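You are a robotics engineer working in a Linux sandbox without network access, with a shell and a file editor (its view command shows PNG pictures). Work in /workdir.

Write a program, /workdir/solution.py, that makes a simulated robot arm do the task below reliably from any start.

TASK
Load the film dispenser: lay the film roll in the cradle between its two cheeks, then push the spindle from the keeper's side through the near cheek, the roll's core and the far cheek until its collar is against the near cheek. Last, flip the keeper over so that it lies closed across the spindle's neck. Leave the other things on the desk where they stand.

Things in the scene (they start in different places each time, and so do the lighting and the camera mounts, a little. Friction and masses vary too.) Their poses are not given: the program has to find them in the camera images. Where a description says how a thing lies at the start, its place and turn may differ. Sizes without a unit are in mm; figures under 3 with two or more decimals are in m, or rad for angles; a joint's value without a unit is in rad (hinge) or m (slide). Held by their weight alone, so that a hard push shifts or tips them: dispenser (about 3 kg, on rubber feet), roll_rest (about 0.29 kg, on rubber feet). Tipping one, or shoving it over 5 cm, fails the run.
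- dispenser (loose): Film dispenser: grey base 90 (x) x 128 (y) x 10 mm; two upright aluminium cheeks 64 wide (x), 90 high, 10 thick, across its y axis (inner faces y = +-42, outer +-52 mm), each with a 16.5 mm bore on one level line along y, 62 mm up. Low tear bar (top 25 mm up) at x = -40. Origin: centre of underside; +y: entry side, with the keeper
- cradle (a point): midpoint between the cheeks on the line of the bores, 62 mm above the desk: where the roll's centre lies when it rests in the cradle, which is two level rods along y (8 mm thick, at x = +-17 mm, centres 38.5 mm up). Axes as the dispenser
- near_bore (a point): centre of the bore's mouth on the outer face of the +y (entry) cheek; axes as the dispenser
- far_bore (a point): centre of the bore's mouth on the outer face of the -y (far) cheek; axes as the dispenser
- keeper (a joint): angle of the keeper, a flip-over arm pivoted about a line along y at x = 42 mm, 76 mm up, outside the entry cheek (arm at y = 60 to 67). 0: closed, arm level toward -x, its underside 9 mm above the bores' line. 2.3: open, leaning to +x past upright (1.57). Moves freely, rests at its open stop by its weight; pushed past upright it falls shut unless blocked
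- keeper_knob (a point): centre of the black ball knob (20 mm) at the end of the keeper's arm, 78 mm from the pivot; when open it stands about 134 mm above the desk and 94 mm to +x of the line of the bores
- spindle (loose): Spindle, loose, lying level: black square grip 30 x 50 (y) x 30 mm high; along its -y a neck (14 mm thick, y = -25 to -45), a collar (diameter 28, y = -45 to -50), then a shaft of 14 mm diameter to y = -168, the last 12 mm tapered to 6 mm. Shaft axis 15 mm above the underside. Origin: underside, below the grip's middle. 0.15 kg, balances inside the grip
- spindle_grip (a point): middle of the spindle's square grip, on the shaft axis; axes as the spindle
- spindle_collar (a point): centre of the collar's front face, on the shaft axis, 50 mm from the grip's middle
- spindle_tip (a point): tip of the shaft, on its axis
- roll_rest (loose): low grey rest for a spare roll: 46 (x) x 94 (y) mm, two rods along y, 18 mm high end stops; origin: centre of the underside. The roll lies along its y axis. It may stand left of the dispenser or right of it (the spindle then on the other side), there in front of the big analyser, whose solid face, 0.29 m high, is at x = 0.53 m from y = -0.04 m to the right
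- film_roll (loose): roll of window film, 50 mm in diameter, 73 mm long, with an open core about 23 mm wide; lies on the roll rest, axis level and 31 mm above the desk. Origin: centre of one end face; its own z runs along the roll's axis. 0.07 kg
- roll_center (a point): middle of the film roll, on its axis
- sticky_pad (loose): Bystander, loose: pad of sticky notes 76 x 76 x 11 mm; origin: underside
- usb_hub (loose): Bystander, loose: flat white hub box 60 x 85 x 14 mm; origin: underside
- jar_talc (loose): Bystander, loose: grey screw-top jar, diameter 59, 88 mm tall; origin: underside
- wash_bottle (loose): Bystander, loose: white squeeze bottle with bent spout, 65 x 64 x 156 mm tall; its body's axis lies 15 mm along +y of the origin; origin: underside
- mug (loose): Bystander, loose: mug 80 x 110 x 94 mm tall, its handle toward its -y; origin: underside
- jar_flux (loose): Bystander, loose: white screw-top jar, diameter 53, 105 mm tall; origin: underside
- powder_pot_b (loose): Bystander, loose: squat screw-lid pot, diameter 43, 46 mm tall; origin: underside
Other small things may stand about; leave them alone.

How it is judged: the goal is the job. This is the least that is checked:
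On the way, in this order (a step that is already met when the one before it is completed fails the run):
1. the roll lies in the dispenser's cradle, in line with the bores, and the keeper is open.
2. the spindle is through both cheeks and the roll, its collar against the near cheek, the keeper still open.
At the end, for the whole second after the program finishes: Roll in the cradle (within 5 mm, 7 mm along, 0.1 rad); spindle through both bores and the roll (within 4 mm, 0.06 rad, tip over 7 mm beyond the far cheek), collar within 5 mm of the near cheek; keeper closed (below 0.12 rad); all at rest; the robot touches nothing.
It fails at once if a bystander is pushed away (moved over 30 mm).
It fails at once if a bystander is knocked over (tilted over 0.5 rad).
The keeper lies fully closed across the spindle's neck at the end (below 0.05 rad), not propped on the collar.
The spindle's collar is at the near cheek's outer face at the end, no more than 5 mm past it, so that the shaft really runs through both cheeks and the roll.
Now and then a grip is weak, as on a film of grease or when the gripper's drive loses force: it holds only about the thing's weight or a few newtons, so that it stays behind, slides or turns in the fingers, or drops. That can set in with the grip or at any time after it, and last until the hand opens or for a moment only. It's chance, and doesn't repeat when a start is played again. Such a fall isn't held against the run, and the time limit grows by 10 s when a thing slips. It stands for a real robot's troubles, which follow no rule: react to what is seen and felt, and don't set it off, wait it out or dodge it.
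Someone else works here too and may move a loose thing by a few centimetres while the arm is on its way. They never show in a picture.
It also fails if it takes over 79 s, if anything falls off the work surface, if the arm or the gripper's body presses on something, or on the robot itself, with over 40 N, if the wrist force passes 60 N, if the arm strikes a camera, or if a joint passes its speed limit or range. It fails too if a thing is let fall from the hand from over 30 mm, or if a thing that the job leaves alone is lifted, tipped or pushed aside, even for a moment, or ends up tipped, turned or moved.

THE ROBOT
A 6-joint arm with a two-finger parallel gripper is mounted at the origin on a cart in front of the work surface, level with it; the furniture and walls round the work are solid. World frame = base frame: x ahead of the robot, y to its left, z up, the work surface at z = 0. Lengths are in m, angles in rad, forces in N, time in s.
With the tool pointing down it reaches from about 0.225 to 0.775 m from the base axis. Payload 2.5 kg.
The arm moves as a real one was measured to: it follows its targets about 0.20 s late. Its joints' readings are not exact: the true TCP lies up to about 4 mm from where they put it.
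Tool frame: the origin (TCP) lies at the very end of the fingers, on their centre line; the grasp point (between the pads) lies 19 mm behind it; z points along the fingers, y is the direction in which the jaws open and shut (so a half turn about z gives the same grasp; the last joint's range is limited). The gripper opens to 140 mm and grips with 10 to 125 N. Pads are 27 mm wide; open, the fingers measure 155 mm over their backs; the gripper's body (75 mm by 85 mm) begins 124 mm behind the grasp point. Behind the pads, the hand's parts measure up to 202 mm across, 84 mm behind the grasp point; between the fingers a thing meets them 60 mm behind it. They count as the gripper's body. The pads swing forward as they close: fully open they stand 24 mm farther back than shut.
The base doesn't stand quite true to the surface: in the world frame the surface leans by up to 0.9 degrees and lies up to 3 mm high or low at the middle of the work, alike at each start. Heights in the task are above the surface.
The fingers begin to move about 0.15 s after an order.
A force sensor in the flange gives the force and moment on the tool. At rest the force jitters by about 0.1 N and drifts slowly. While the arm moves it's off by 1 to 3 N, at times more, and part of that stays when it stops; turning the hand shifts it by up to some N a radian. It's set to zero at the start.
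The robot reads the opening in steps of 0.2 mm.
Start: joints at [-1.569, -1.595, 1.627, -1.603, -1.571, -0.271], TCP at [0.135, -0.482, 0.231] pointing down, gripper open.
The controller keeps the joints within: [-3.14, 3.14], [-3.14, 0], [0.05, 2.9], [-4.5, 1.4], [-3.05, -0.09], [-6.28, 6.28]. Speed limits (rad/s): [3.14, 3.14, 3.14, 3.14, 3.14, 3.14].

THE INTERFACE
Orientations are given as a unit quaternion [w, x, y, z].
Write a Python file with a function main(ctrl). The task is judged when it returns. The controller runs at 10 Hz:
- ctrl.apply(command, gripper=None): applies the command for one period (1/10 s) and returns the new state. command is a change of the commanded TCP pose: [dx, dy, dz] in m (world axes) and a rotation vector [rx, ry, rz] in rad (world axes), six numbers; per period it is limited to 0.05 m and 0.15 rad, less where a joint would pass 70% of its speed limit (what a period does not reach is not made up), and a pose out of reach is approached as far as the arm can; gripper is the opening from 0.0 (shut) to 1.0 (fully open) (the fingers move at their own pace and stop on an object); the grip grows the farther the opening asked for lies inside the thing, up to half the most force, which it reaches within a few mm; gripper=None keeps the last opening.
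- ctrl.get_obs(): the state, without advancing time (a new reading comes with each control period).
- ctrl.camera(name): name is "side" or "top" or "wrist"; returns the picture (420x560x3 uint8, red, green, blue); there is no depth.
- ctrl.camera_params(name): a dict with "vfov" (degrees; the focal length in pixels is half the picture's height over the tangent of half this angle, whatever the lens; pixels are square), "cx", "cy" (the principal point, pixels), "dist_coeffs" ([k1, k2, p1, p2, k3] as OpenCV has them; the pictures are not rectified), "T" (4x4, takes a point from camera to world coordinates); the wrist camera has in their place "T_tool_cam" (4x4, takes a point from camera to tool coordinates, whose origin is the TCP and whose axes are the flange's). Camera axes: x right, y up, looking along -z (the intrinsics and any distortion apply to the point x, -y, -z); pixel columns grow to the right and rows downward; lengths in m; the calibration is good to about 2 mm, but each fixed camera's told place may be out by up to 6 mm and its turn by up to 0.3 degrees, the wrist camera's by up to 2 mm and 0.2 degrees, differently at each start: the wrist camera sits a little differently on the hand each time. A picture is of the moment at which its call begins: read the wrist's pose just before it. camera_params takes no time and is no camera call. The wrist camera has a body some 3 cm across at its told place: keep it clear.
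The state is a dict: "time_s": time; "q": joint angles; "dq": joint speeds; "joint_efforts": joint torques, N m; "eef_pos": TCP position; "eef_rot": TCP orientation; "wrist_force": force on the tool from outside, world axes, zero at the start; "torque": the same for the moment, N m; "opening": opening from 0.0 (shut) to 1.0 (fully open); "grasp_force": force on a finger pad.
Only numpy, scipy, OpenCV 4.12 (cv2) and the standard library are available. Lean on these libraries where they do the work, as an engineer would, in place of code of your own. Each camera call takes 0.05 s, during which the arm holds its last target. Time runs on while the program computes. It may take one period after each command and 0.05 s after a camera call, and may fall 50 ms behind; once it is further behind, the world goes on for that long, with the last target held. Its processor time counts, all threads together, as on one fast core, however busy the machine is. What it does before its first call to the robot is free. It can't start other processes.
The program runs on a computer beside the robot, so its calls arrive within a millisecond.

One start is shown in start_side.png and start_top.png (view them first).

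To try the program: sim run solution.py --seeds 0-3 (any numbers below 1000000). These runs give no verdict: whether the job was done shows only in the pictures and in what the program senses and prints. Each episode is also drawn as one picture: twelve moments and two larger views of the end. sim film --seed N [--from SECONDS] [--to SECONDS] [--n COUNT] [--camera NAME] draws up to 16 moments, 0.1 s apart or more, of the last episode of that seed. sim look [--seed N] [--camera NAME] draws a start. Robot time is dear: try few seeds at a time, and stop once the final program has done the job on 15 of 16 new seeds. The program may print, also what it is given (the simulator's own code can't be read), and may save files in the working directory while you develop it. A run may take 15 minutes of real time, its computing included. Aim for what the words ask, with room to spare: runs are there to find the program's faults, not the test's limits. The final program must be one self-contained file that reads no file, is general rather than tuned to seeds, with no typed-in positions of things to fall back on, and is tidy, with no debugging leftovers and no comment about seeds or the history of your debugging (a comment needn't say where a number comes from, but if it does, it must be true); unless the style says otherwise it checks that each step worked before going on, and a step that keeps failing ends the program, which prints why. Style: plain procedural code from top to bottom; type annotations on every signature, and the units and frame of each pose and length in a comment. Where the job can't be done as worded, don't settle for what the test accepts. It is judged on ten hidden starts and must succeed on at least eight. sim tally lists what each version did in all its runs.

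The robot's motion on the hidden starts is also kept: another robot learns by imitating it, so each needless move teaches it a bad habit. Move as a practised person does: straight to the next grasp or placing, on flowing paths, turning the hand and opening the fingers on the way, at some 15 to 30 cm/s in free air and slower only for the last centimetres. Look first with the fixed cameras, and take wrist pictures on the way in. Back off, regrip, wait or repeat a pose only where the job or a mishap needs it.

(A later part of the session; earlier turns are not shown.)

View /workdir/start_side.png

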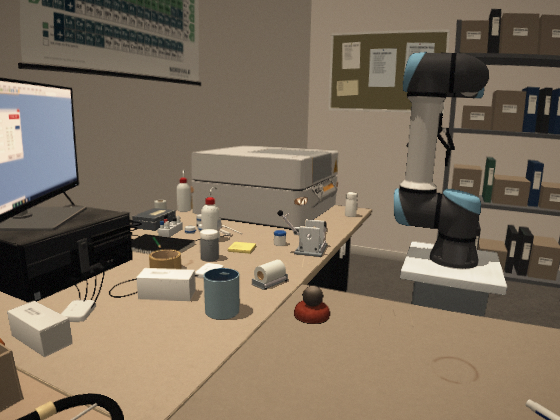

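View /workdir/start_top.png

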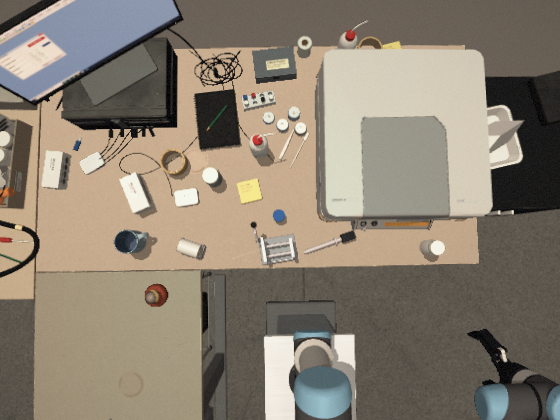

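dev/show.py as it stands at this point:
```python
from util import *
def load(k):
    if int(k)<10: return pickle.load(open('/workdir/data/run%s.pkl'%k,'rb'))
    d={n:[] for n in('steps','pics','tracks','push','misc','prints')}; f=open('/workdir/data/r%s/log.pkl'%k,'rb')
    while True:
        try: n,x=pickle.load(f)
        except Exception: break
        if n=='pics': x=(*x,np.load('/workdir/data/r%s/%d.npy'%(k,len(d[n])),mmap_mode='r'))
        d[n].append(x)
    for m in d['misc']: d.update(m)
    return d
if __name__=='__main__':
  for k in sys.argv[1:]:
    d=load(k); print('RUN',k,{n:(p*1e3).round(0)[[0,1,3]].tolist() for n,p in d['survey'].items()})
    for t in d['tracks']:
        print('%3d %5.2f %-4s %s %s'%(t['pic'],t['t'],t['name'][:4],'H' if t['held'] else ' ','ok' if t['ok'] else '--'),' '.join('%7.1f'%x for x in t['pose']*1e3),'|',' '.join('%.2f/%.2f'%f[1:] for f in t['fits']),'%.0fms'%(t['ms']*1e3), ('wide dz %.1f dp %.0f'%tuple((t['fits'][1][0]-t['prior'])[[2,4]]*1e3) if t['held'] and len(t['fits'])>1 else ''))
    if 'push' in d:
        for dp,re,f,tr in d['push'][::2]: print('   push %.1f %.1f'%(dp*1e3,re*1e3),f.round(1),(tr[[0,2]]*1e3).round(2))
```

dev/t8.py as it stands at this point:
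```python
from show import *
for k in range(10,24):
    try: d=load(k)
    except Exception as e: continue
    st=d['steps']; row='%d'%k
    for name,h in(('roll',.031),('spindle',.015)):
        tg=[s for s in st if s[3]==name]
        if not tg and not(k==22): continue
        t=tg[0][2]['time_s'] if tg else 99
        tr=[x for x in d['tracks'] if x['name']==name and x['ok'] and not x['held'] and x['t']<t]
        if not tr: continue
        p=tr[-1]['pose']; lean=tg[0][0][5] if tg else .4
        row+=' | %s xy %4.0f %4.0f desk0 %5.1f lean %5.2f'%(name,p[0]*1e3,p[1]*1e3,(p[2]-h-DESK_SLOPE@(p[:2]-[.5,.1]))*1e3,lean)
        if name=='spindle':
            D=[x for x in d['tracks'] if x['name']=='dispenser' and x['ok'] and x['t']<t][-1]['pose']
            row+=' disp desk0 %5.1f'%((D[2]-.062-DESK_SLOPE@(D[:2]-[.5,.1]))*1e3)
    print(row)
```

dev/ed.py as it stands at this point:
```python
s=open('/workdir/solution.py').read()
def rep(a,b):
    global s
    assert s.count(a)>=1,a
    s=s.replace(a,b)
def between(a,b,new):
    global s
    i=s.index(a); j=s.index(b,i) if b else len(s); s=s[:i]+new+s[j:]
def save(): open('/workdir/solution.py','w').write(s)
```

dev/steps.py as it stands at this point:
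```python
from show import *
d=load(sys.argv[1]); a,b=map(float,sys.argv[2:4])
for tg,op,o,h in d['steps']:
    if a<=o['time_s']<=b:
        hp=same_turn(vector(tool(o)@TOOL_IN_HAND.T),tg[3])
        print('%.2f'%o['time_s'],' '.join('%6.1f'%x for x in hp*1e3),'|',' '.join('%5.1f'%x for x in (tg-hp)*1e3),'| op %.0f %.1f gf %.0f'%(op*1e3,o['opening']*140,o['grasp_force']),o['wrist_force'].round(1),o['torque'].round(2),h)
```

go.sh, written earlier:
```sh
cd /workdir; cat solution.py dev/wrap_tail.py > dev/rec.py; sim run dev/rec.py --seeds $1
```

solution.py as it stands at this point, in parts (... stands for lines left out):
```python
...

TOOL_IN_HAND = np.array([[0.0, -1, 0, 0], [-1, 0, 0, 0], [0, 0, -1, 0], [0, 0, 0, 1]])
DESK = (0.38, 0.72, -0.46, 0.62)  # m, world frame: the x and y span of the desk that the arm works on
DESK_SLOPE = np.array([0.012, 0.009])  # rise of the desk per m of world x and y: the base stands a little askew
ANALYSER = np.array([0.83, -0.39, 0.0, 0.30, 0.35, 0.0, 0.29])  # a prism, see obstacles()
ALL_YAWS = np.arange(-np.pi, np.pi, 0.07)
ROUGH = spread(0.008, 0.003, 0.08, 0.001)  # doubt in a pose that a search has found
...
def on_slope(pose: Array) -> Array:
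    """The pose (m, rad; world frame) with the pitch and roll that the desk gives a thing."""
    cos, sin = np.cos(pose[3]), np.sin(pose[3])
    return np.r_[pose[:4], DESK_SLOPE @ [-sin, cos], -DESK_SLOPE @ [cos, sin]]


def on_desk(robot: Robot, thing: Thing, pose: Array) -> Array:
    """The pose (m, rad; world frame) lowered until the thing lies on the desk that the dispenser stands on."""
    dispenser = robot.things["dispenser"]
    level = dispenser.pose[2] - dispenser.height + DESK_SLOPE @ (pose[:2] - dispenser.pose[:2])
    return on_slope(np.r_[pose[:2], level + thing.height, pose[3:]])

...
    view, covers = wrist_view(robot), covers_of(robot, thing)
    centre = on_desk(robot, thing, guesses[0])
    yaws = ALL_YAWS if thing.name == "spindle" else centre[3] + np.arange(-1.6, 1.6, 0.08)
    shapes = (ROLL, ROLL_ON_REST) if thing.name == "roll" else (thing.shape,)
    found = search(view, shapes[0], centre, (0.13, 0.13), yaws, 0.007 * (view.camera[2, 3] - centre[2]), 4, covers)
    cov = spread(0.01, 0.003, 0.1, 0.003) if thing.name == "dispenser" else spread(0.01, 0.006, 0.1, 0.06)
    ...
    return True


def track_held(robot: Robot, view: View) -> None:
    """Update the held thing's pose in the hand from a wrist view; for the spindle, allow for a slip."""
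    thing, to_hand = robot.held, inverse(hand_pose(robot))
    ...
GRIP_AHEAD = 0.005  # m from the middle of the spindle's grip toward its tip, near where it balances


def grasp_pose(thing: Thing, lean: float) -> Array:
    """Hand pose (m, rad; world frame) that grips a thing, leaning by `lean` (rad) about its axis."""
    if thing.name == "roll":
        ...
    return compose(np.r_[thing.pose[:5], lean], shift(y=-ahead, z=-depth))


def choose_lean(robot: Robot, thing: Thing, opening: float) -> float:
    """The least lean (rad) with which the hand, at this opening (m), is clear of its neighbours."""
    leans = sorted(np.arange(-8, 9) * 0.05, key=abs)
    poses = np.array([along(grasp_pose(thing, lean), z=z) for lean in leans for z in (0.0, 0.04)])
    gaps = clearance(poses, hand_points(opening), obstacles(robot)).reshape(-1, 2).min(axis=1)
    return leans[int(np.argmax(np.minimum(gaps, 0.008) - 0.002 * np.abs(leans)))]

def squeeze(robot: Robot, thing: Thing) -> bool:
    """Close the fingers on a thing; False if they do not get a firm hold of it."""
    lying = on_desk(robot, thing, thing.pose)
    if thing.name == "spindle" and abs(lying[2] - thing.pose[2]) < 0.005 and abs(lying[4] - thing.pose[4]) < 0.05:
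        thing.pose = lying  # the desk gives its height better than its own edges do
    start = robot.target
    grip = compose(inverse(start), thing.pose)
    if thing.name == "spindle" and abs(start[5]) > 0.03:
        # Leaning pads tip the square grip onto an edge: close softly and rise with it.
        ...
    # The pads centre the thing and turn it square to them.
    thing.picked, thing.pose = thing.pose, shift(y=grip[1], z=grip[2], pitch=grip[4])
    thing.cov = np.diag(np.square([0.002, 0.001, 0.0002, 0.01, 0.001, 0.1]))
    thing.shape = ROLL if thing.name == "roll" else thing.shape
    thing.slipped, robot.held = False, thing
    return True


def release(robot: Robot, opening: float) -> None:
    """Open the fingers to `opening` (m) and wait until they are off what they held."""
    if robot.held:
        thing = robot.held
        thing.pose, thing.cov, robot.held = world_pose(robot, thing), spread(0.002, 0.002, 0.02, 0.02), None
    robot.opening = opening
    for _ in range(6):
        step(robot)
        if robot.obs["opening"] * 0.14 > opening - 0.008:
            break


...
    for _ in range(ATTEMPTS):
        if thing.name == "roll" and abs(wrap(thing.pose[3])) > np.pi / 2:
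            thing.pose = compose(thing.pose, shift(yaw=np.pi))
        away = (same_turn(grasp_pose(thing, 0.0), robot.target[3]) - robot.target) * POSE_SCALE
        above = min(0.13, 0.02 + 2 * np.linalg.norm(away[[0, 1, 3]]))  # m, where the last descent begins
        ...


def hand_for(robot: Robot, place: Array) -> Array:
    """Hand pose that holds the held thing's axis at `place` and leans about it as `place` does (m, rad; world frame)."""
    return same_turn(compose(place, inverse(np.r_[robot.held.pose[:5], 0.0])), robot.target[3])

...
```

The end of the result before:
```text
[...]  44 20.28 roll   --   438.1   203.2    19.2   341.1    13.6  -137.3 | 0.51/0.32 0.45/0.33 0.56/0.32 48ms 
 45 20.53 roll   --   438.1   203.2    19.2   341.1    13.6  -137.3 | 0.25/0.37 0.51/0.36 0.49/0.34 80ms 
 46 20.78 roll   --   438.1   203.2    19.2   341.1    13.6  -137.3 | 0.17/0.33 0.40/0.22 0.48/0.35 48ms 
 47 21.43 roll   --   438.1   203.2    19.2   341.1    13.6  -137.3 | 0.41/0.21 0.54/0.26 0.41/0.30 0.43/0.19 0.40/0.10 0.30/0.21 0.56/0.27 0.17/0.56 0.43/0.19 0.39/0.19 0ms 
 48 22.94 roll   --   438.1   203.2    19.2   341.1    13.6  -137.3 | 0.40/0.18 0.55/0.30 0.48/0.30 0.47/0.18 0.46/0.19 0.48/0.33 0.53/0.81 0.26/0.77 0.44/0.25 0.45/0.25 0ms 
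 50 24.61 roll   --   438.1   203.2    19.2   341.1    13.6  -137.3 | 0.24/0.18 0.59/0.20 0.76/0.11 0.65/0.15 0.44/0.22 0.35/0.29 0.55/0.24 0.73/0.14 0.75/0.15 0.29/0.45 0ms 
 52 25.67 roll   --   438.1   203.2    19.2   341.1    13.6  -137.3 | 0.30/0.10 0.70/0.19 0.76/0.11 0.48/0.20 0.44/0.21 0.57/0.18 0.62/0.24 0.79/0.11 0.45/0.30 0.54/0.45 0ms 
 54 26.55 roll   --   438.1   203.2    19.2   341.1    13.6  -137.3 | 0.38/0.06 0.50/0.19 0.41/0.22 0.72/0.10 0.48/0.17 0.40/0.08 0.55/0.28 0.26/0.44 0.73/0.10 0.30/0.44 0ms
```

```bash
cd /workdir/dev && cat > t8.py <<'EOF'
from show import *
A=[];b=[];runs=list(range(10,24))
for k in runs:
    d=load(k); st=d['steps']
    for j,(name,h) in enumerate((('roll',.031),('spindle',.015),('dispenser',.062))):
        tg=[s for s in st if s[3]==(name if j<2 else 'spindle')]
        t=tg[0][2]['time_s'] if tg else 99
        if k==23: t=6
        tr=[x for x in d['tracks'] if x['name']==name and x['ok'] and not x['held'] and x['t']<t]
        if not tr: continue
        p=tr[-1]['pose']
        A.append([p[0]-.5,p[1]-.1,np.hypot(*p[:2])-.5,j==0,j==1]+[k==r for r in runs]); b.append((p[2]-h)*1e3)
    if d['push']:
        sp=[x for x in d['tracks'] if x['name']=='spindle' and x['ok'] and not x['held']][0]['pose']
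        print(k,'spindle y %.0f'%(sp[1]*1e3),' '.join('%.0f:%.1f/%.1f'%(dp*1e3,tr[2]*1e3,f[2]) for dp,re,f,tr in d['push'][3:30:4]))
A=np.array(A,float);b=np.array(b)
for cols in ([0,1,2],[0,1]):
    M=np.c_[A[:,cols],A[:,3:]]; x=np.linalg.lstsq(M,b,rcond=None)[0]; print(x.round(1),(M@x-b).std())
EOF
python3 t8.py
```

```text
10 spindle y 353 5:0.0/-0.7 18:0.0/-0.3 52:0.0/-0.3 86:0.0/0.3 100:0.0/0.3 113:0.0/0.2 118:0.0/-0.0
11 spindle y 262 5:0.0/-0.4 18:0.0/-0.1 52:0.0/-0.3 86:0.0/-0.3 100:0.0/0.2 113:0.0/-0.1 118:0.0/0.2
12 spindle y 399 5:0.0/-0.3 18:0.0/0.2 52:0.0/0.0 86:0.0/-0.1 100:0.0/-0.3 113:0.0/0.0 118:0.0/0.0
13 spindle y -155 5:0.0/0.3 4:3.5/-0.3 4:-3.5/-0.1 16:-3.5/-0.1 49:-3.5/0.3 84:-3.5/-0.2 99:-3.5/-0.0
14 spindle y -187 5:0.0/0.6 18:0.0/-0.0 52:0.0/0.3 86:0.0/0.4 100:0.0/0.4 113:0.0/-0.7 118:0.0/-0.3
15 spindle y 495 5:0.0/-0.1 18:0.0/0.3 52:0.1/-0.3 86:-0.2/-1.4 100:-0.3/-1.0 113:-0.4/-1.6 118:-0.7/-1.0
16 spindle y 400 5:0.0/0.2 18:0.0/0.2 52:0.0/0.9 86:0.1/1.0 100:0.1/0.0 113:0.1/0.1 118:0.1/0.0
17 spindle y 179 5:0.0/-0.3 18:0.0/1.0 52:0.3/0.9 86:0.3/-0.0 100:0.3/0.1 113:0.3/0.1 118:0.3/0.1
18 spindle y 262 5:0.0/0.5 18:0.0/0.7 52:0.3/1.4 86:0.6/0.8 100:0.6/0.2 113:0.6/0.4 118:0.6/0.1
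19 spindle y -400 5:0.0/-0.7 18:0.0/0.0 52:0.0/-0.6 86:0.0/-0.7 100:0.0/-1.0 113:-0.4/-1.9 118:-0.8/-1.0
20 spindle y 460 5:0.0/0.0 18:0.0/0.3 52:0.0/-0.2 86:0.2/2.2 100:0.5/0.2 113:0.5/0.2 118:0.5/-0.2
21 spindle y -255 5:0.0/-0.3 18:0.0/2.5 52:0.9/2.3 86:1.3/0.2 100:1.3/0.1 113:1.3/0.3 118:1.3/0.1
[ 1.9  3.6  4.4  0.2 -2.4 -2.5 -2.3 -1.  -0.1 -0.9  0.4 -0.7 -0.7 -0.4  0.1 -0.8 -2.  -3.4 -2.6] 0.434757601748877
[ 5.9  4.2  0.5 -2.  -2.5 -2.4 -0.9 -0.  -0.9  0.5 -0.6 -0.7 -0.5  0.3 -0.7 -1.8 -3.3 -2.4] 0.4504169649432609
```

```bash
cd /workdir/dev && cat > e.py <<'EOF'
from ed import *
rep('''DESK_SLOPE = np.array([0.012, 0.009])  # rise of the desk per m of world x and y: the base stands a little askew
''','''# The base stands a little askew. Both figures are as the wrist camera measures them, along world x and y.
DESK_TILT = np.array([0.012, 0.009])  # rad, of what lies on the desk
DESK_RISE = np.array([0.006, 0.004])  # m per m, of the desk in the heights that the joint readings give
''')
rep('DESK_SLOPE @ [-sin, cos], -DESK_SLOPE @ [cos, sin]','DESK_TILT @ [-sin, cos], -DESK_TILT @ [cos, sin]')
rep('DESK_SLOPE @ (pose','DESK_RISE @ (pose')
between('def grasp_pose(','def choose_lean(','''def lying_pose(robot: Robot, thing: Thing) -> Array:
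    """A lying thing's pose (m, rad; world frame); the desk gives the spindle's height better than its edges do."""
    flat = on_desk(robot, thing, thing.pose)
    on_it = abs(flat[2] - thing.pose[2]) < 0.006 and abs(flat[4] - thing.pose[4]) < 0.05
    return flat if thing.name == "spindle" and on_it else thing.pose


def grasp_pose(robot: Robot, thing: Thing, lean: float) -> Array:
    """Hand pose (m, rad; world frame) that grips a thing, leaning by `lean` (rad) about its axis.

    A leaning hand reaches less deep, to keep its lower finger off the desk.
    """
    if thing.name == "roll":
        ahead, depth = 0.0, 0.016 - 0.016 * abs(lean)
    else:
        ahead, depth = GRIP_AHEAD, 0.0095 - 0.025 * abs(lean)
    return compose(np.r_[lying_pose(robot, thing)[:5], lean], shift(y=-ahead, z=-depth))


''')
rep('grasp_pose(thing,','grasp_pose(robot, thing,')
between('    lying = on_desk(robot, thing, thing.pose)','    grip = compose(inverse(start)','''    start, thing.pose = robot.target, lying_pose(robot, thing)
''')
rep('''            return np.array([along(grasp_pose(robot, thing, lean), z=share * above) for share in (1, 0.45, 0.15, 0)])''',
'''            grasp = grasp_pose(robot, thing, lean)
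            return np.array([along(grasp, z=share * above) for share in (1, 0.45, 0.15, 0)])''')
between('    shapes = (ROLL, ROLL_ON_REST)','def track_held(','''    shape = ROLL if thing.name == "roll" else thing.shape
    found = search(view, shape, centre, (0.13, 0.13), yaws, 0.007 * (view.camera[2, 3] - centre[2]), 4, covers)
    cov = spread(0.01, 0.003, 0.1, 0.003) if thing.name == "dispenser" else spread(0.01, 0.006, 0.1, 0.06)
    best = max((fit(view, shape, pose, cov, covers, (8, 5, 3)) for pose in [*guesses, *found]), key=evidence)
    if best[2] < thing.sure - 0.02 or best[3] < 0.18:
        return False
    if thing.name == "roll":
        with_rest = fit(view, ROLL_ON_REST, on_slope(best[0]), ROUGH, covers)
        if with_rest[2] > thing.sure and evidence(with_rest) > evidence(best):
            best, shape = with_rest, ROLL_ON_REST
    thing.shape, thing.pose, thing.cov, thing.seen = shape, best[0], 4 * best[1], robot.obs["time_s"]
    return True


''')
rep('''"""Hand pose that holds the held thing's axis at `place` and leans about it as `place` does (m, rad; world frame)."""''',
'''"""Hand pose that has the held thing's axis at `place` and leans about it as that does (m, rad; world frame)."""''')
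save()
EOF
python3 e.py; cd ..; printf 'spindle t 0.05 0.6 5\n' > dev/fault && bash dev/go.sh 200; printf 'roll t 0.7 0.4 8\nspindle t 1.2 0.4 8\n' > dev/fault && bash dev/go.sh 202
```

```text
seed 200: ran (35.1 s, 0.4 s of it while the program computed)
  peaks (forces smoothed over 0.04 s; joint_speed as a share of its limit): {'wrist_N': 26.48, 'joint_speed': 0.36}
  printed:
    record 24
    14.0 FAULT {'name': 'spindle', 'trig': 't', 'v': 0.05, 'dur': 0.6, 'extra': 5.0, 't0': 13.9667, 'w': 0.030646000000000003} [ 0.494  -0.1841  0.0173 -2.6809 -0.003   0.3998]
    14.9 carrying the spindle: dropped
    15.5 found spindle [ 0.4916 -0.1925  0.0092 -2.644   0.0643  0.0356] 
    23.5 push blocked (-0.007, np.float64(0.0)) -0.0002
    23.5 the spindle is blocked -0 mm in
    24.8 push blocked (np.float64(-0.006713203608370237), np.float64(0.0)) 0.0
    24.8 the spindle is blocked 0 mm in
    29.3 push done (np.float64(-0.0067491636822012355), np.float64(0.0)) 0.1171
    32.2 the dispenser is loaded
    33.7 AUDIT keeper -0.02 (0.61) spindle [  -0.3  102.    -4.2    6.7    3.3 -281.1] 0.84
seed 200 drawn, picture: /workdir/pics/film_24_200.png
1 run
seed 202: ran (32.32 s, 1.23 s of it while the program computed)
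  peaks (forces smoothed over 0.04 s; joint_speed as a share of its limit): {'wrist_N': 15.9, 'joint_speed': 0.33}
  printed:
    record 25
    6.8 FAULT {'name': 'roll', 'trig': 't', 'v': 0.7, 'dur': 0.4, 'extra': 8.0, 't0': 6.775, 'w': 0.046765} [ 0.4874  0.4861  0.095   0.0436  0.0086 -0.0022]
    7.6 carrying the roll: dropped
    11.2 found roll [ 0.4655  0.37    0.0143 -2.9881  0.1215  0.0407] 
    22.4 FAULT {'name': 'spindle', 'trig': 't', 'v': 1.2, 'dur': 0.4, 'extra': 8.0, 't0': 22.4167, 'w': 0.027462} [ 0.4608 -0.1185  0.1551 -0.8623  0.0136 -0.0866]
    23.2 carrying the spindle: dropped
    28.5 stopped: the spindle cannot be found
    30.9 AUDIT keeper -0.02 (0.14) spindle [ -32.   -67.1  109.6 -627.4   -2.5   18.2] 0.0
seed 202 drawn, picture: /workdir/pics/film_25_202.png
1 run
```

View /workdir/pics/film_25_202.png

```bash
cd /workdir && python3 dev/show.py 24 | cut -c1-170 | sed -n '30,95p'; python3 dev/steps.py 24 12.9 14.2 | cut -c1-170;  python3 dev/steps.py 24 17.5 20.5 | cut -c1-170
```

```bash
cd /workdir && python3 dev/show.py 25 | cut -c1-200 | sed -n '9,100p'
```

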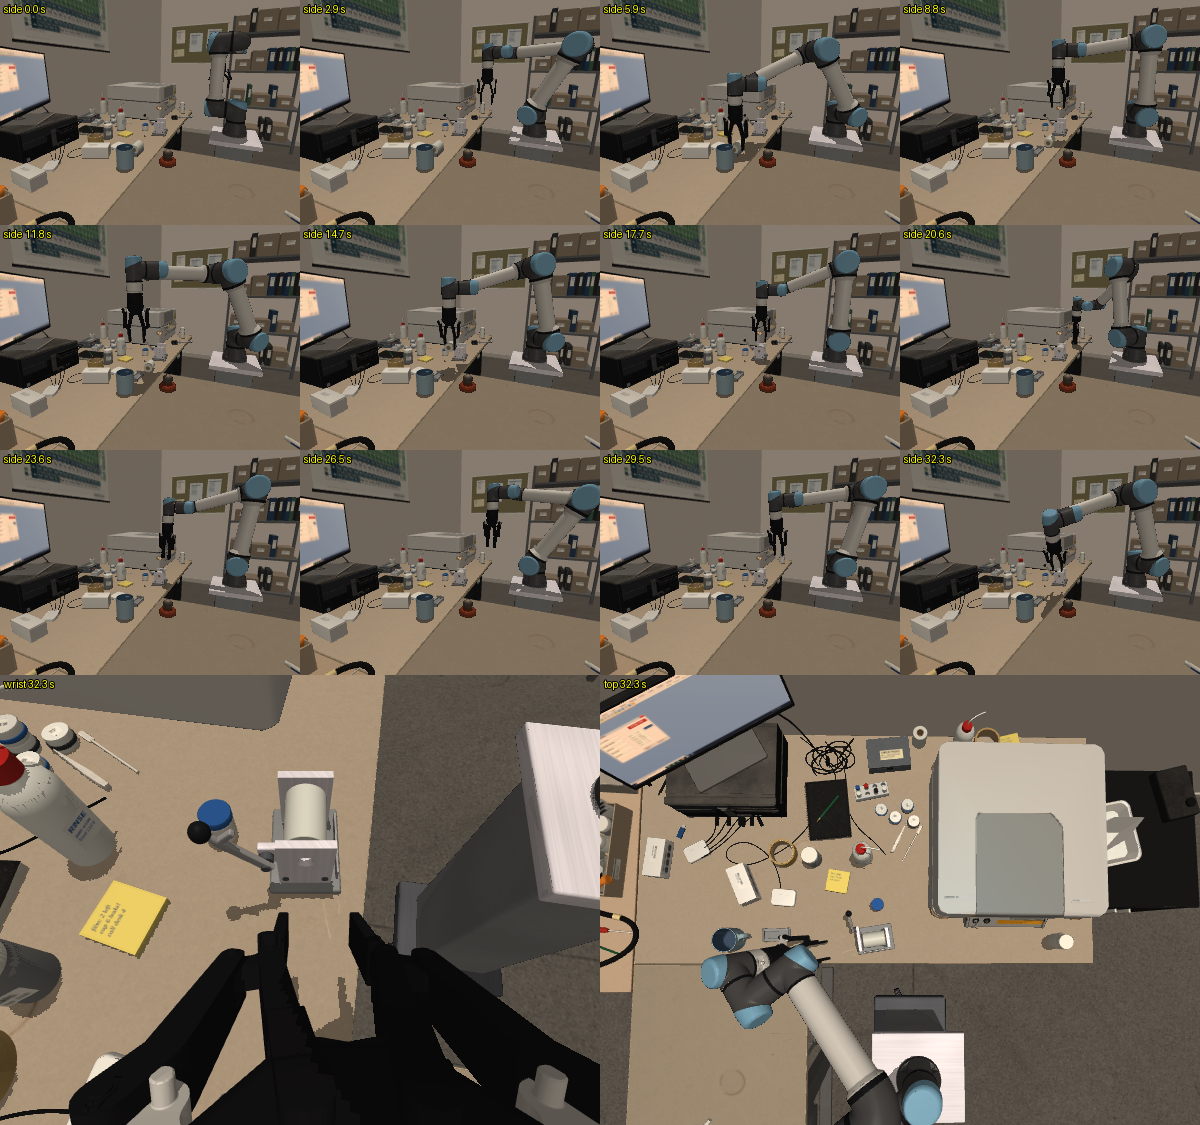

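```text
 22  9.92 disp   ok   465.9   119.2    59.6  -141.4    11.0   -11.4 | 0.73/0.65 20ms 
 23 10.37 disp   ok   466.1   118.6    59.5  -143.6    11.0   -11.5 | 0.75/0.79 20ms 
 23 10.37 spin   --   493.9  -185.7    15.0 -2694.6    -2.9    14.7 | 0.48/0.50 0.48/0.50 0.42/0.53 116ms 
 24 10.82 disp   ok   466.4   118.3    59.3  -146.6    11.0   -11.8 | 0.74/0.73 20ms 
 24 10.82 spin   ok   496.8  -188.5    12.0 -2690.4    -2.9    14.7 | 0.56/0.53 0.56/0.53 0.37/0.51 84ms 
 25 11.17 disp   ok   466.9   118.2    59.1  -150.7    11.2   -11.8 | 0.56/1.18 12ms 
 25 11.17 spin   ok   496.6  -189.4    11.0 -2686.7    -2.8    14.7 | 0.66/0.52 0.66/0.52 0.43/0.52 80ms 
 26 11.42 disp   ok   466.8   118.1    58.9  -152.0    11.3   -11.9 | 0.55/1.21 0.55/1.21 0.33/1.23 68ms 
 26 11.42 spin   ok   496.7  -189.8    10.7 -2686.2    -2.8    14.7 | 0.89/0.25 8ms 
 27 11.67 disp   ok   466.7   117.7    58.6  -152.6    11.4   -11.9 | 0.53/1.21 0.53/1.21 0.35/1.19 132ms 
 27 11.67 spin   ok   496.7  -190.2    10.4 -2685.5    -2.7    14.7 | 0.76/0.22 12ms 
 28 11.92 disp   --   466.7   117.7    58.6  -152.6    11.4   -11.9 | 0.50/0.92 0.51/0.93 0.30/1.02 135ms 
 28 11.92 spin   ok   496.8  -190.8    10.1 -2683.3    -2.6    14.7 | 0.73/0.26 12ms 
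 29 12.17 spin   ok   496.6  -190.7     9.3 -2683.4    -2.5    14.7 | 0.69/0.48 0.69/0.48 0.46/0.46 88ms 
 30 12.42 spin   ok   496.5  -189.3     8.7 -2682.4    -2.4    14.8 | 0.74/0.52 16ms 
 31 12.67 spin   ok   496.5  -188.6     8.1 -2681.4    -2.4    14.8 | 0.77/0.52 12ms 
 32 12.92 spin   ok   496.6  -188.4     8.0 -2681.2    -2.3    14.8 | 0.79/0.52 16ms 
 33 13.97 spin H ok     3.1     4.3    -0.6     1.7     0.1  -270.4 | 0.69/0.42 0.78/0.43 24ms wide dz -3.1 dp 46
 34 14.42 spin H --     3.1     4.3    -0.6     1.7     0.1  -270.4 | 0.10/0.42 0.19/0.46 0.11/0.41 0.19/0.46 0.21/0.44 0.16/0.43 0.20/0.47 80ms wide dz 4.8 dp 93
 35 15.47 spin   ok   491.6  -192.5     9.2 -2644.0    64.3    35.6 | 0.15/0.39 0.21/0.31 0.12/0.41 0.11/0.41 0.43/0.48 0.87/0.32 0.87/0.32 0.25/0.50 0ms 
 36 15.71 spin   ok   491.5  -192.9     9.5 -2645.5    62.1    72.3 | 0.88/0.30 12ms 
 37 15.96 spin   ok   491.5  -193.2     9.1 -2646.5    57.9    88.7 | 0.82/0.33 12ms 
 38 16.21 spin   ok   491.3  -193.9     8.6 -2651.1    54.9   154.2 | 0.75/0.42 16ms 
 39 16.46 spin   ok   491.5  -194.1     7.4 -2651.4    51.2   146.5 | 0.80/0.50 16ms 
 40 16.71 spin   ok   491.4  -193.5     6.6 -2648.8    47.7   127.1 | 0.82/0.52 16ms 
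 41 16.96 spin   ok   491.5  -193.2     6.6 -2648.5    47.3   114.7 | 0.83/0.52 16ms 
 42 17.21 spin   ok   491.2  -193.0     6.8 -2648.2    48.3   105.8 | 0.81/0.52 20ms 
 43 17.46 spin   ok   490.9  -193.0     7.1 -2648.0    49.1    97.1 | 0.80/0.51 20ms 
 44 18.41 spin H ok     1.7     5.0     0.8    -1.0     0.0  -251.4 | 0.84/0.42 0.83/0.41 32ms wide dz 1.1 dp -1
 45 18.86 spin H ok     1.9     5.0     0.8    -1.6     0.1  -268.8 | 0.75/0.41 0.75/0.41 32ms wide dz 0.2 dp 9
 46 19.31 spin H ok     1.9     5.0     0.8    -2.2     0.1  -278.0 | 0.66/0.41 0.66/0.41 40ms wide dz 0.9 dp -2
 47 19.76 spin H ok     1.9     5.0     0.8    -1.4     0.1  -281.0 | 0.58/0.41 0.59/0.41 0.58/0.41 0.59/0.42 0.32/0.39 0.38/0.42 0.59/0.41 100ms wide dz -0.1 dp 12
 47 19.76 disp   ok   463.7   121.1    58.1  -142.4    11.5   -12.1 | 0.53/1.19 0.57/1.18 0.36/1.20 160ms 
 48 20.21 spin H ok     1.8     5.0     0.8    -1.5     0.1  -284.4 | 0.60/0.41 0.61/0.41 0.47/0.40 0.59/0.42 0.34/0.39 0.40/0.42 0.61/0.41 92ms wide dz 0.8 dp -3
 48 20.21 disp   ok   464.7   121.4    57.7  -138.8    11.6   -12.2 | 0.62/0.92 16ms 
 49 20.66 spin H ok     1.7     5.0     0.8    -2.0     0.1  -289.2 | 0.54/0.41 0.58/0.41 0.41/0.41 0.51/0.43 0.29/0.40 0.37/0.41 0.58/0.41 92ms wide dz 2.1 dp -27
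 49 20.66 disp   ok   465.9   120.9    57.5  -137.3    11.7   -12.3 | 0.74/0.50 20ms 
 50 20.91 spin H ok     1.7     5.0     0.9    -2.6     0.0  -293.0 | 0.56/0.41 0.59/0.41 0.43/0.41 0.55/0.42 0.29/0.39 0.41/0.42 0.60/0.41 100ms wide dz 1.9 dp -20
 50 20.91 disp   ok   466.4   120.4    57.8  -137.3    11.7   -12.4 | 0.63/0.55 12ms 
 51 21.16 spin H ok     1.7     4.9     0.9    -2.9    -0.0  -295.6 | 0.60/0.41 0.63/0.41 0.63/0.41 0.60/0.42 0.31/0.39 0.42/0.42 0.63/0.41 76ms wide dz 1.1 dp -17
 51 21.16 disp   ok   466.8   120.7    58.0  -133.9    11.6   -12.3 | 0.67/0.61 8ms 
 52 21.41 spin H ok     1.7     4.9     0.9    -2.8    -0.0  -297.3 | 0.73/0.41 0.75/0.41 32ms wide dz 0.9 dp -7
 52 21.41 disp   ok   467.2   121.1    57.6  -132.9    11.6   -12.2 | 0.56/0.97 27ms 
 53 21.66 spin H ok     1.7     4.9     0.9    -2.8    -0.1  -298.3 | 0.81/0.41 0.83/0.41 20ms wide dz 1.1 dp -15
 53 21.66 disp   ok   467.7   120.6    57.5  -133.6    11.7   -12.2 | 0.55/0.80 0.57/0.81 0.32/0.90 92ms 
 54 21.91 spin H ok     1.6     4.9     1.0    -2.8    -0.2  -301.6 | 0.81/0.41 0.84/0.41 16ms wide dz 1.2 dp -12
 54 21.91 disp   ok   467.4   120.5    57.3  -151.6    11.7   -12.3 | 0.51/0.61 0.56/0.60 0.56/0.60 56ms 
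 55 22.16 spin H ok     1.6     4.9     1.0    -2.8    -0.2  -303.5 | 0.84/0.41 0.87/0.41 28ms wide dz 1.3 dp -9
 55 22.16 disp   ok   467.2   119.8    57.3  -150.3    11.7   -12.2 | 0.75/0.26 16ms 
 56 22.41 spin H ok     1.6     4.9     1.0    -2.8    -0.3  -306.1 | 0.86/0.41 0.89/0.41 32ms wide dz 1.3 dp -14
 56 22.41 disp   ok   467.0   119.3    57.4  -148.2    11.7   -12.2 | 0.90/0.09 12ms 
 57 22.66 spin H ok     1.6     4.8     1.1    -2.9    -0.4  -307.1 | 0.86/0.41 0.89/0.41 32ms wide dz 1.3 dp -10
 57 22.66 disp   ok   466.8   118.6    57.4  -146.3    11.8   -12.2 | 0.88/0.08 12ms 
 58 23.01 spin H ok     1.6     4.8     1.1    -3.0    -0.4  -308.3 | 0.83/0.41 0.87/0.41 28ms wide dz 1.8 dp -11
 58 23.01 disp   ok   466.7   118.5    57.5  -143.7    11.8   -12.2 | 0.93/0.15 12ms 
 59 23.26 spin H ok     1.7     4.8     1.1    -3.1    -0.5  -309.7 | 0.83/0.41 0.85/0.41 20ms wide dz 1.3 dp -12
 59 23.26 disp   ok   466.7   118.4    57.6  -142.5    11.8   -12.2 | 0.90/0.18 8ms 
 60 23.61 spin H ok     1.7     4.9     1.2    -3.1    -0.6  -310.1 | 0.82/0.41 0.84/0.41 20ms wide dz 0.9 dp -12
 61 23.96 spin H ok     1.7     4.9     1.2    -3.2    -0.7  -310.8 | 0.84/0.41 0.86/0.41 32ms wide dz 1.2 dp -14
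 62 24.31 spin H ok     1.7     4.9     1.2    -3.2    -0.8  -311.6 | 0.84/0.41 0.87/0.41 36ms wide dz 1.2 dp -14
 62 24.31 disp   ok   466.7   117.9    57.7  -141.2    11.8   -12.2 | 0.95/0.16 16ms 
 63 24.56 spin H ok     1.7     4.8     1.2    -3.3    -0.8  -312.4 | 0.83/0.41 0.85/0.41 40ms wide dz 1.3 dp -11
 63 24.56 disp   ok   466.7   117.7    57.8  -141.1    11.9   -12.2 | 0.89/0.19 16ms 
 64 24.91 spin H ok     1.7     4.9     1.2    -3.4    -0.9  -313.0 | 0.83/0.41 0.85/0.41 16ms wide dz 1.0 dp -14
 65 25.26 spin H ok     1.7     4.9     1.3    -3.4    -1.0  -313.4 | 0.85/0.41 0.87/0.41 16ms wide dz 1.0 dp -14
 66 25.71 spin H ok     1.7     4.8     1.3    -3.5    -1.0  -313.8 | 0.85/0.41 0.86/0.41 16ms wide dz 1.4 dp -10
12.92  485.9 -189.0   33.3 -2681.9   -2.8  399.9 |   5.4   3.4 -14.6   0.5   0.0   0.1 | op 46 46.0 gf 0 [2.6 0.9 0.4] [-0.34  0.67  0.01] None
13.07  489.7 -186.6   22.9 -2681.5   -3.0  399.9 |   3.7   2.2  -9.7   0.3   0.3   0.1 | op 46 46.0 gf 0 [1.6 0.4 0.4] [-0.33  0.68  0.02] None
13.17  491.6 -185.5   17.8 -2681.2   -2.9  400.0 |   2.6   1.4  -6.8   0.1   0.1   0.0 | op 46 46.0 gf 0 [2.3 0.7 0.3] [-0.34  0.66  0.02] None
13.27  493.0 -184.7   14.1 -2681.2   -3.0  399.9 |   1.2   0.6  -3.0   0.0   0.3   0.1 | op 46 46.0 gf 0 [ 2.2  0.6 -0.3] [-0.34  0.68  0.01] None
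13.37  493.7 -184.2   12.2 -2681.1   -3.0  399.9 |   0.5   0.2  -1.2  -0.1   0.2   0.1 | op 46 46.0 gf 0 [2.3 1.2 0.3] [-0.35  0.68  0.02] None
13.47  494.0 -184.1   11.5 -2681.1   -2.8  400.0 |   0.2   0.1  -0.4  -0.1   0.1   0.0 | op 42 46.0 gf 0 [2.5 0.7 0.7] [-0.33  0.67  0.02] None
13.57  494.1 -184.1   11.3 -2681.2   -2.8  399.9 |   0.1   0.0   2.5  -0.0   0.1   0.1 | op 37 41.8 gf 0 [2.2 0.6 0.3] [-0.34  0.68  0.02] None
13.67  494.2 -184.0   12.5 -2681.1   -2.8  400.0 |  -0.0  -0.0   3.4  -0.0   0.1  -0.0 | op 33 37.0 gf 0 [2.2 1.  0.8] [-0.35  0.68  0.02] None
13.77  494.1 -184.0   14.2 -2681.2   -2.9  399.9 |   0.0  -0.0   3.7   0.0   0.1   0.1 | op 30 33.8 gf 16 [ 2.1  0.7 -0.9] [-0.42  0.85  0.02] None
13.87  494.1 -184.0   16.0 -2681.1   -2.9  399.8 |   0.0  -0.0   1.9  -0.0   0.1   0.2 | op 18 31.4 gf 46 [ 1.9  1.1 -0.9] [-0.42  0.8   0.02] None
13.97  494.0 -184.1   17.3 -2680.9   -3.0  399.8 |  -1.9  -1.0   6.0   3.1   0.3  -0.3 | op 18 30.6 gf 57 [ 2.3  0.6 -1.2] [-0.42  0.8   0.02] spindle
14.12  492.5 -184.7   21.6 -2677.9   -3.3  399.2 |  -4.4  -2.4  12.2  16.8   0.6  -2.5 | op 18 30.6 gf 57 [ 2.3  1.5 -1.7] [-0.42  0.83  0.02] spindle
17.61  486.6 -189.5   13.6 -2648.1   39.5  349.7 |   2.1   1.0  -7.2   0.1   9.6   0.3 | op 46 46.0 gf 0 [1.8 1.  0.3] [-0.22  0.63  0.02] None
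17.71  487.7 -189.0    9.8 -2648.0   45.2  349.9 |   1.1   0.5  -3.6   0.0   3.9   0.1 | op 46 46.0 gf 0 [2.5 0.3 0.4] [-0.21  0.62  0.02] None
17.81  488.3 -188.6    7.6 -2647.9   47.4  349.9 |   0.5   0.1  -1.4  -0.1   1.7   0.1 | op 46 46.0 gf 0 [ 2.1  0.5 -0.3] [-0.22  0.63  0.02] None
17.91  488.6 -188.8    6.9 -2648.1   48.8  349.7 |   0.2   0.2  -0.7   0.2   0.3   0.3 | op 40 46.0 gf 8 [-7.8  3.1 16.8] [1.23 2.65 0.57] None
18.01  488.3 -189.3    6.8 -2648.6   49.9  348.2 |   0.5   0.8   1.9   0.6  -0.8   1.8 | op 36 40.8 gf 2 [-2.3 -1.2  5.7] [-0.57  1.57  0.03] None
18.11  488.9 -188.6    7.6 -2648.0   49.4  350.2 |  -0.1   0.1   2.9   0.0  -0.2  -0.2 | op 33 36.2 gf 5 [ 2.5 -0.  -1. ] [-0.33  0.7  -0.01] None
18.21  488.7 -188.5    8.9 -2648.0   48.8  349.8 |   0.1  -0.0   3.4  -0.0   0.3   0.2 | op 30 34.0 gf 30 [ 2.5  0.2 -1.2] [-0.3   0.74 -0.  ] None
18.31  488.7 -188.5   10.6 -2647.9   48.9  349.9 |   0.1  -0.0   1.8  -0.0   0.2   0.1 | op 18 32.0 gf 56 [ 2.   0.3 -0.7] [-0.29  0.75  0.  ] None
18.41  488.6 -188.5   11.9 -2647.8   48.8  349.8 |  -1.7  -0.7   6.1   3.0   0.2  -0.2 | op 18 32.0 gf 56 [ 2.3  0.6 -1.5] [-0.28  0.76  0.01] spindle
18.56  487.2 -188.9   16.2 -2644.7   48.5  349.3 |  -4.1  -1.7  12.5  16.2   0.3  -2.1 | op 18 32.0 gf 56 [ 1.9  0.5 -1.7] [-0.27  0.76  0.02] spindle
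18.66  484.9 -189.7   22.7 -2634.8   47.8  347.7 |  -8.6  -3.5  25.9  51.4   0.4  -7.0 | op 18 32.0 gf 56 [ 2.6  1.4 -2.6] [-0.27  0.78  0.01] spindle
18.76  480.6 -191.7   35.5 -2608.1   47.5  343.5 | -11.4  -4.2  33.8  81.6  -0.2 -11.1 | op 18 32.0 gf 56 [ 2.7  1.2 -1.6] [-0.31  0.76  0.03] spindle
18.86  474.9 -194.4   52.9 -2565.1   47.4  337.0 | -13.4  -4.4  38.5 105.9  -1.2 -14.4 | op 18 32.0 gf 56 [ 1.5  0.9 -2.2] [-0.33  0.72  0.  ] spindle
19.01  466.0 -197.9   79.9 -2489.9   47.5  326.0 | -10.8   1.5  31.6 112.0  -2.4 -15.1 | op 18 32.0 gf 56 [ 1.7  0.1 -0.8] [-0.43  0.68 -0.01] spindle
19.11  460.5 -196.9   96.1 -2429.1   46.1  316.9 |  -9.6  14.8  32.9 168.6  -2.8 -23.1 | op 18 32.0 gf 56 [ 1.   0.7 -0.8] [-0.54  0.66 -0.02] spindle
19.21  455.9 -190.1  113.0 -2343.2   45.6  304.1 |  -6.1  24.2  25.0 176.7  -3.7 -23.9 | op 18 32.0 gf 56 [ 1.9  0.3 -0.3] [-0.55  0.57 -0.02] spindle
19.31  452.9 -177.7  126.7 -2249.3   44.5  290.6 |  -3.1  30.2  17.5 174.0  -4.1 -23.6 | op 18 32.0 gf 56 [ 1.   0.1 -0.6] [-0.55  0.51 -0.01] spindle
19.46  451.0 -156.4  139.3 -2125.8   42.4  273.3 |  -0.4  28.4   9.0 139.0  -3.3 -19.1 | op 18 32.0 gf 56 [ 1.5  0.8 -1.2] [-0.54  0.44 -0.  ] spindle
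19.56  451.0 -141.2  144.1 -2050.5   40.7  262.6 |   1.4  38.5   7.3 170.9  -3.2 -24.0 | op 18 32.0 gf 56 [ 0.7  0.9 -0.7] [-0.63  0.4  -0.02] spindle
19.66  452.1 -121.3  147.9 -1961.9   39.3  250.0 |   2.2  39.5   4.8 165.8  -3.1 -23.4 | op 18 32.0 gf 56 [0.7 1.7 0.1] [-0.52  0.28 -0.01] spindle
19.76  453.7 -100.1  150.6 -1872.7   38.0  237.2 |   2.8  39.4   2.7 158.4  -3.0 -22.5 | op 18 32.0 gf 56 [ 0.5  0.8 -1. ] [-0.5   0.22 -0.01] spindle
19.91  456.0  -71.8  152.5 -1759.3   36.1  221.1 |   1.2  33.5   1.1 130.3  -2.3 -18.2 | op 18 32.0 gf 56 [ 1.1  0.5 -0.9] [-0.52  0.16 -0.01] spindle
20.01  457.0  -53.8  153.0 -1689.0   34.8  211.1 |   2.7  42.3   1.0 161.9  -2.5 -22.9 | op 18 32.0 gf 56 [ 0.   0.8 -0.5] [-0.6   0.15 -0.  ] spindle
20.11  458.8  -31.9  153.5 -1605.0   33.6  199.1 |   3.0  41.9   0.9 159.4  -2.6 -22.7 | op 18 32.0 gf 56 [ 0.2  1.2 -0.6] [-0.45  0.06 -0.02] spindle
20.21  460.8   -9.5  153.9 -1519.1   32.4  186.8 |   3.1  40.9   0.8 154.9  -2.6 -22.2 | op 18 32.0 gf 56 [ 0.4  0.2 -0.7] [-0.41  0.03 -0.02] spindle
20.36  463.3   19.7  154.5 -1408.3   30.7  171.0 |   2.7  33.3   0.6 127.4  -2.1 -18.2 | op 18 32.0 gf 56 [ 0.3  1.  -1.4] [-0.41 -0.01 -0.02] spindle
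20.46  465.0   37.6  154.7 -1339.4   29.5  161.0 |   3.6  42.4   0.8 160.2  -2.4 -22.9 | op 18 32.0 gf 56 [-0.4  1.3 -0. ] [-0.48 -0.02  0.  ] spindle
```

```text
  8  5.42 roll   ok   488.6   492.7    31.6    28.2     8.1   -12.2 | 0.80/0.56 16ms 
  9  6.17 roll H ok     1.2    -0.0    15.9    -0.9    -0.1    -7.4 | 0.69/0.20 8ms 
 10  6.62 roll H ok     1.2    -0.0    15.9    -1.0    -0.1   -14.3 | 0.73/0.20 16ms 
 11  6.97 roll H --     1.2    -0.0    15.9    -1.0    -0.1   -14.3 | 0.52/0.21 12ms 
 12  7.22 roll H --     1.2    -0.0    15.9    -1.0    -0.1   -14.3 | 0.08/0.21 12ms 
 12  7.22 disp   ok   475.8   154.4    60.5   157.2     7.0   -13.3 | 0.72/0.33 12ms 
 13  7.47 roll H --     1.2    -0.0    15.9    -1.0    -0.1   -14.3 | 0.05/0.19 4ms 
 13  7.47 disp   ok   475.5   154.3    60.0   159.7     6.8   -13.7 | 0.60/0.97 8ms 
 14  8.12 roll   --   454.0   296.9   157.7   111.0     7.5   -23.1 | 0.32/0.22 0.00/0.00 0.31/0.26 0.62/0.17 0.60/0.18 0.60/0.18 0.57/0.21 0ms 
 15  9.07 roll   --   454.0   296.9   157.7   111.0     7.5   -23.1 | 0.16/0.29 0.00/0.00 0.25/0.26 0.59/0.17 0.59/0.18 0.49/0.21 0.60/0.19 0ms 
 17 11.17 roll   ok   465.5   370.0    14.3 -2988.1   121.5    40.7 | 0.26/0.26 0.00/0.00 0.36/0.25 0.00/0.00 0.87/0.30 0.82/0.24 0.61/0.27 0.55/0.24 0.58/0.63 0ms 
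 18 11.42 roll   ok   465.2   369.6    12.8   155.2  -122.8     0.1 | 0.89/0.30 8ms 
 19 11.67 roll   ok   465.2   370.3    14.0   153.7  -119.4    -8.4 | 0.89/0.28 8ms 
 20 11.92 roll   ok   465.0   371.2    15.8   153.8  -126.5    -7.1 | 0.84/0.24 4ms 
 21 12.17 roll   ok   464.9   372.0    17.6   153.1  -129.2    -8.5 | 0.85/0.27 12ms 
 22 12.42 roll   ok   464.8   373.7    18.4   150.0  -117.1    -5.3 | 0.79/0.30 12ms 
 23 12.67 roll   ok   464.9   374.6    18.4   147.6  -108.5   -22.4 | 0.73/0.30 4ms 
 24 12.92 roll   ok   464.9   374.9    18.7   146.6  -104.0   -32.3 | 0.68/0.30 8ms 
 25 13.17 roll   ok   465.0   374.8    19.2   146.5  -101.8   -40.9 | 0.63/0.30 0.62/0.30 0.39/0.30 76ms 
 26 13.92 roll H ok     0.8    -0.4    16.1    10.5     0.0     1.9 | 0.58/0.20 12ms 
 26 13.92 disp   ok   475.9   154.0    60.0   160.2     6.8   -13.7 | 0.93/0.11 12ms 
 27 14.37 roll H ok     0.8    -0.4    16.1    11.8     0.1    -0.0 | 0.61/0.20 16ms 
 27 14.37 disp   ok   475.9   154.1    59.8   160.7     6.8   -13.6 | 0.76/0.24 12ms 
 28 14.62 roll H ok     0.8    -0.4    16.2    12.4     0.1    -2.0 | 0.59/0.20 8ms 
 28 14.62 disp   ok   475.9   154.3    59.5   159.8     6.6   -13.4 | 0.64/0.61 8ms 
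 29 14.87 roll H ok     0.8    -0.5    16.2    12.9     0.2    -4.3 | 0.60/0.20 12ms 
 29 14.87 disp   ok   475.5   154.2    59.8   161.5     6.5   -13.4 | 0.65/1.15 20ms 
 30 15.12 roll H ok     0.8    -0.5    16.2    13.3     0.2     4.5 | 0.59/0.20 8ms 
 30 15.12 disp   ok   475.5   154.2    60.0   163.6     6.8   -13.5 | 0.64/1.46 24ms 
 31 15.37 roll H --     0.8    -0.5    16.2    13.3     0.2     4.5 | 0.50/0.20 12ms 
 31 15.37 disp   ok   475.2   154.0    60.1   164.7     6.8   -13.8 | 0.60/0.96 20ms 
 32 15.62 roll H --     0.8    -0.5    16.2    13.3     0.2     4.5 | 0.48/0.20 16ms 
 32 15.62 disp   ok   475.3   154.0    60.2   165.4     6.9   -13.9 | 0.74/0.55 16ms 
 33 15.87 roll H --     0.8    -0.5    16.2    13.3     0.2     4.5 | 0.46/0.20 12ms 
 33 15.87 disp   ok   475.6   153.7    60.2   166.1     6.8   -13.9 | 0.75/0.46 16ms 
 34 16.12 roll H --     0.8    -0.5    16.2    13.3     0.2     4.5 | 0.34/0.20 16ms 
 34 16.12 disp   ok   475.7   153.6    60.3   166.2     6.8   -13.9 | 0.78/0.48 20ms 
 35 16.37 roll H --     0.8    -0.5    16.2    13.3     0.2     4.5 | 0.37/0.15 8ms 
 35 16.37 disp   ok   475.7   153.5    60.4   166.1     6.8   -13.9 | 0.85/0.53 8ms 
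 37 17.47 disp   ok   475.8   153.6    60.4   165.8     6.8   -13.9 | 0.86/0.64 8ms 
 38 17.92 disp   ok   475.9   153.5    60.4   166.3     6.9   -13.9 | 0.85/0.56 20ms 
 39 18.37 disp   ok   476.1   153.3    60.3   166.4     7.0   -14.0 | 0.74/0.32 8ms 
 39 18.37 spin   ok   477.2  -218.8    15.4 -1049.3    14.9     1.8 | 0.95/0.08 4ms 
 40 18.62 disp   ok   476.0   153.2    60.2   166.7     7.0   -14.0 | 0.79/0.24 8ms 
 40 18.62 spin   ok   478.2  -219.9    12.8 -1054.4    14.9     1.8 | 0.83/0.33 4ms 
 41 18.87 disp   --   476.0   153.2    60.2   166.7     7.0   -14.0 | 0.00/0.00 4ms 
 41 18.87 spin   ok   478.5  -220.8    11.5 -1054.2    14.9     1.7 | 0.85/0.47 16ms 
 42 19.12 spin   ok   478.4  -221.2    11.0 -1053.5    14.9     1.7 | 0.84/0.51 16ms 
 43 19.37 spin   ok   478.3  -221.6    10.8 -1053.9    14.9     1.7 | 0.84/0.50 12ms 
 44 19.62 spin   ok   478.0  -221.8    10.6 -1054.0    14.9     1.6 | 0.84/0.52 16ms 
 45 19.87 spin   ok   477.7  -222.0    10.5 -1053.4    14.8     1.7 | 0.85/0.51 12ms 
 46 20.12 spin   ok   477.7  -222.0    10.4 -1053.6    14.8     1.7 | 0.86/0.51 12ms 
 47 21.27 spin H ok     0.2     4.4     7.0     2.7     0.0    71.9 | 0.85/0.39 0.87/0.39 24ms wide dz -2.0 dp 1
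 48 21.72 spin H ok     0.2     4.4     6.9     2.5     0.1    75.2 | 0.84/0.39 0.86/0.39 24ms wide dz -1.6 dp -5
 49 22.17 spin H ok     0.2     4.5     6.9     2.5     0.1    74.8 | 0.75/0.39 0.77/0.40 28ms wide dz -2.5 dp 3
 50 22.62 spin H ok     0.4     4.4     6.9     3.4     0.1    75.2 | 0.62/0.41 0.75/0.42 28ms wide dz -5.8 dp 18
 50 22.62 disp   --   476.0   153.2    60.2   166.7     7.0   -14.0 | 0.00/0.00 4ms 
 51 23.07 spin H --     0.4     4.4     6.9     3.4     0.1    75.2 | 0.04/0.39 0.06/0.39 0.06/0.37 0.05/0.41 0.05/0.38 0.06/0.39 0.06/0.40 92ms wide dz 1.2 dp -49
 51 23.07 disp   --   476.0   153.2    60.2   166.7     7.0   -14.0 | 0.00/0.00 4ms 
 52 23.72 spin   --   453.2    80.8   166.5  -464.4    11.2    16.5 | 0.06/0.40 0.00/0.00 0.06/0.40 0.06/0.41 0.16/0.52 0.32/0.50 0.27/0.51 0.32/0.50 0ms 
 53 24.63 spin   --   453.2    80.8   166.5  -464.4    11.2    16.5 | 0.07/0.43 0.00/0.00 0.07/0.46 0.06/0.46 0.28/0.50 0.31/0.50 0.28/0.51 0.15/0.52 0ms 
 55 26.18 spin   --   453.2    80.8   166.5  -464.4    11.2    16.5 | 0.03/0.45 0.00/0.35 0.05/0.44 0.05/0.44 0.32/0.53 0.28/0.51 0.28/0.51 0.26/0.37 0ms 
 57 27.23 spin   --   453.2    80.8   166.5  -464.4    11.2    16.5 | 0.01/0.30 0.01/0.42 0.00/0.25 0.03/0.29 0.30/0.51 0.27/0.50 0.31/0.53 0.26/0.52 0ms 
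 59 28.09 spin   --   453.2    80.8   166.5  -464.4    11.2    16.5 | 0.00/0.24 0.02/0.46 0.00/0.24 0.00/0.22 0.31/0.52 0.25/0.56 0.26/0.52 0.30/0.52 0ms
```

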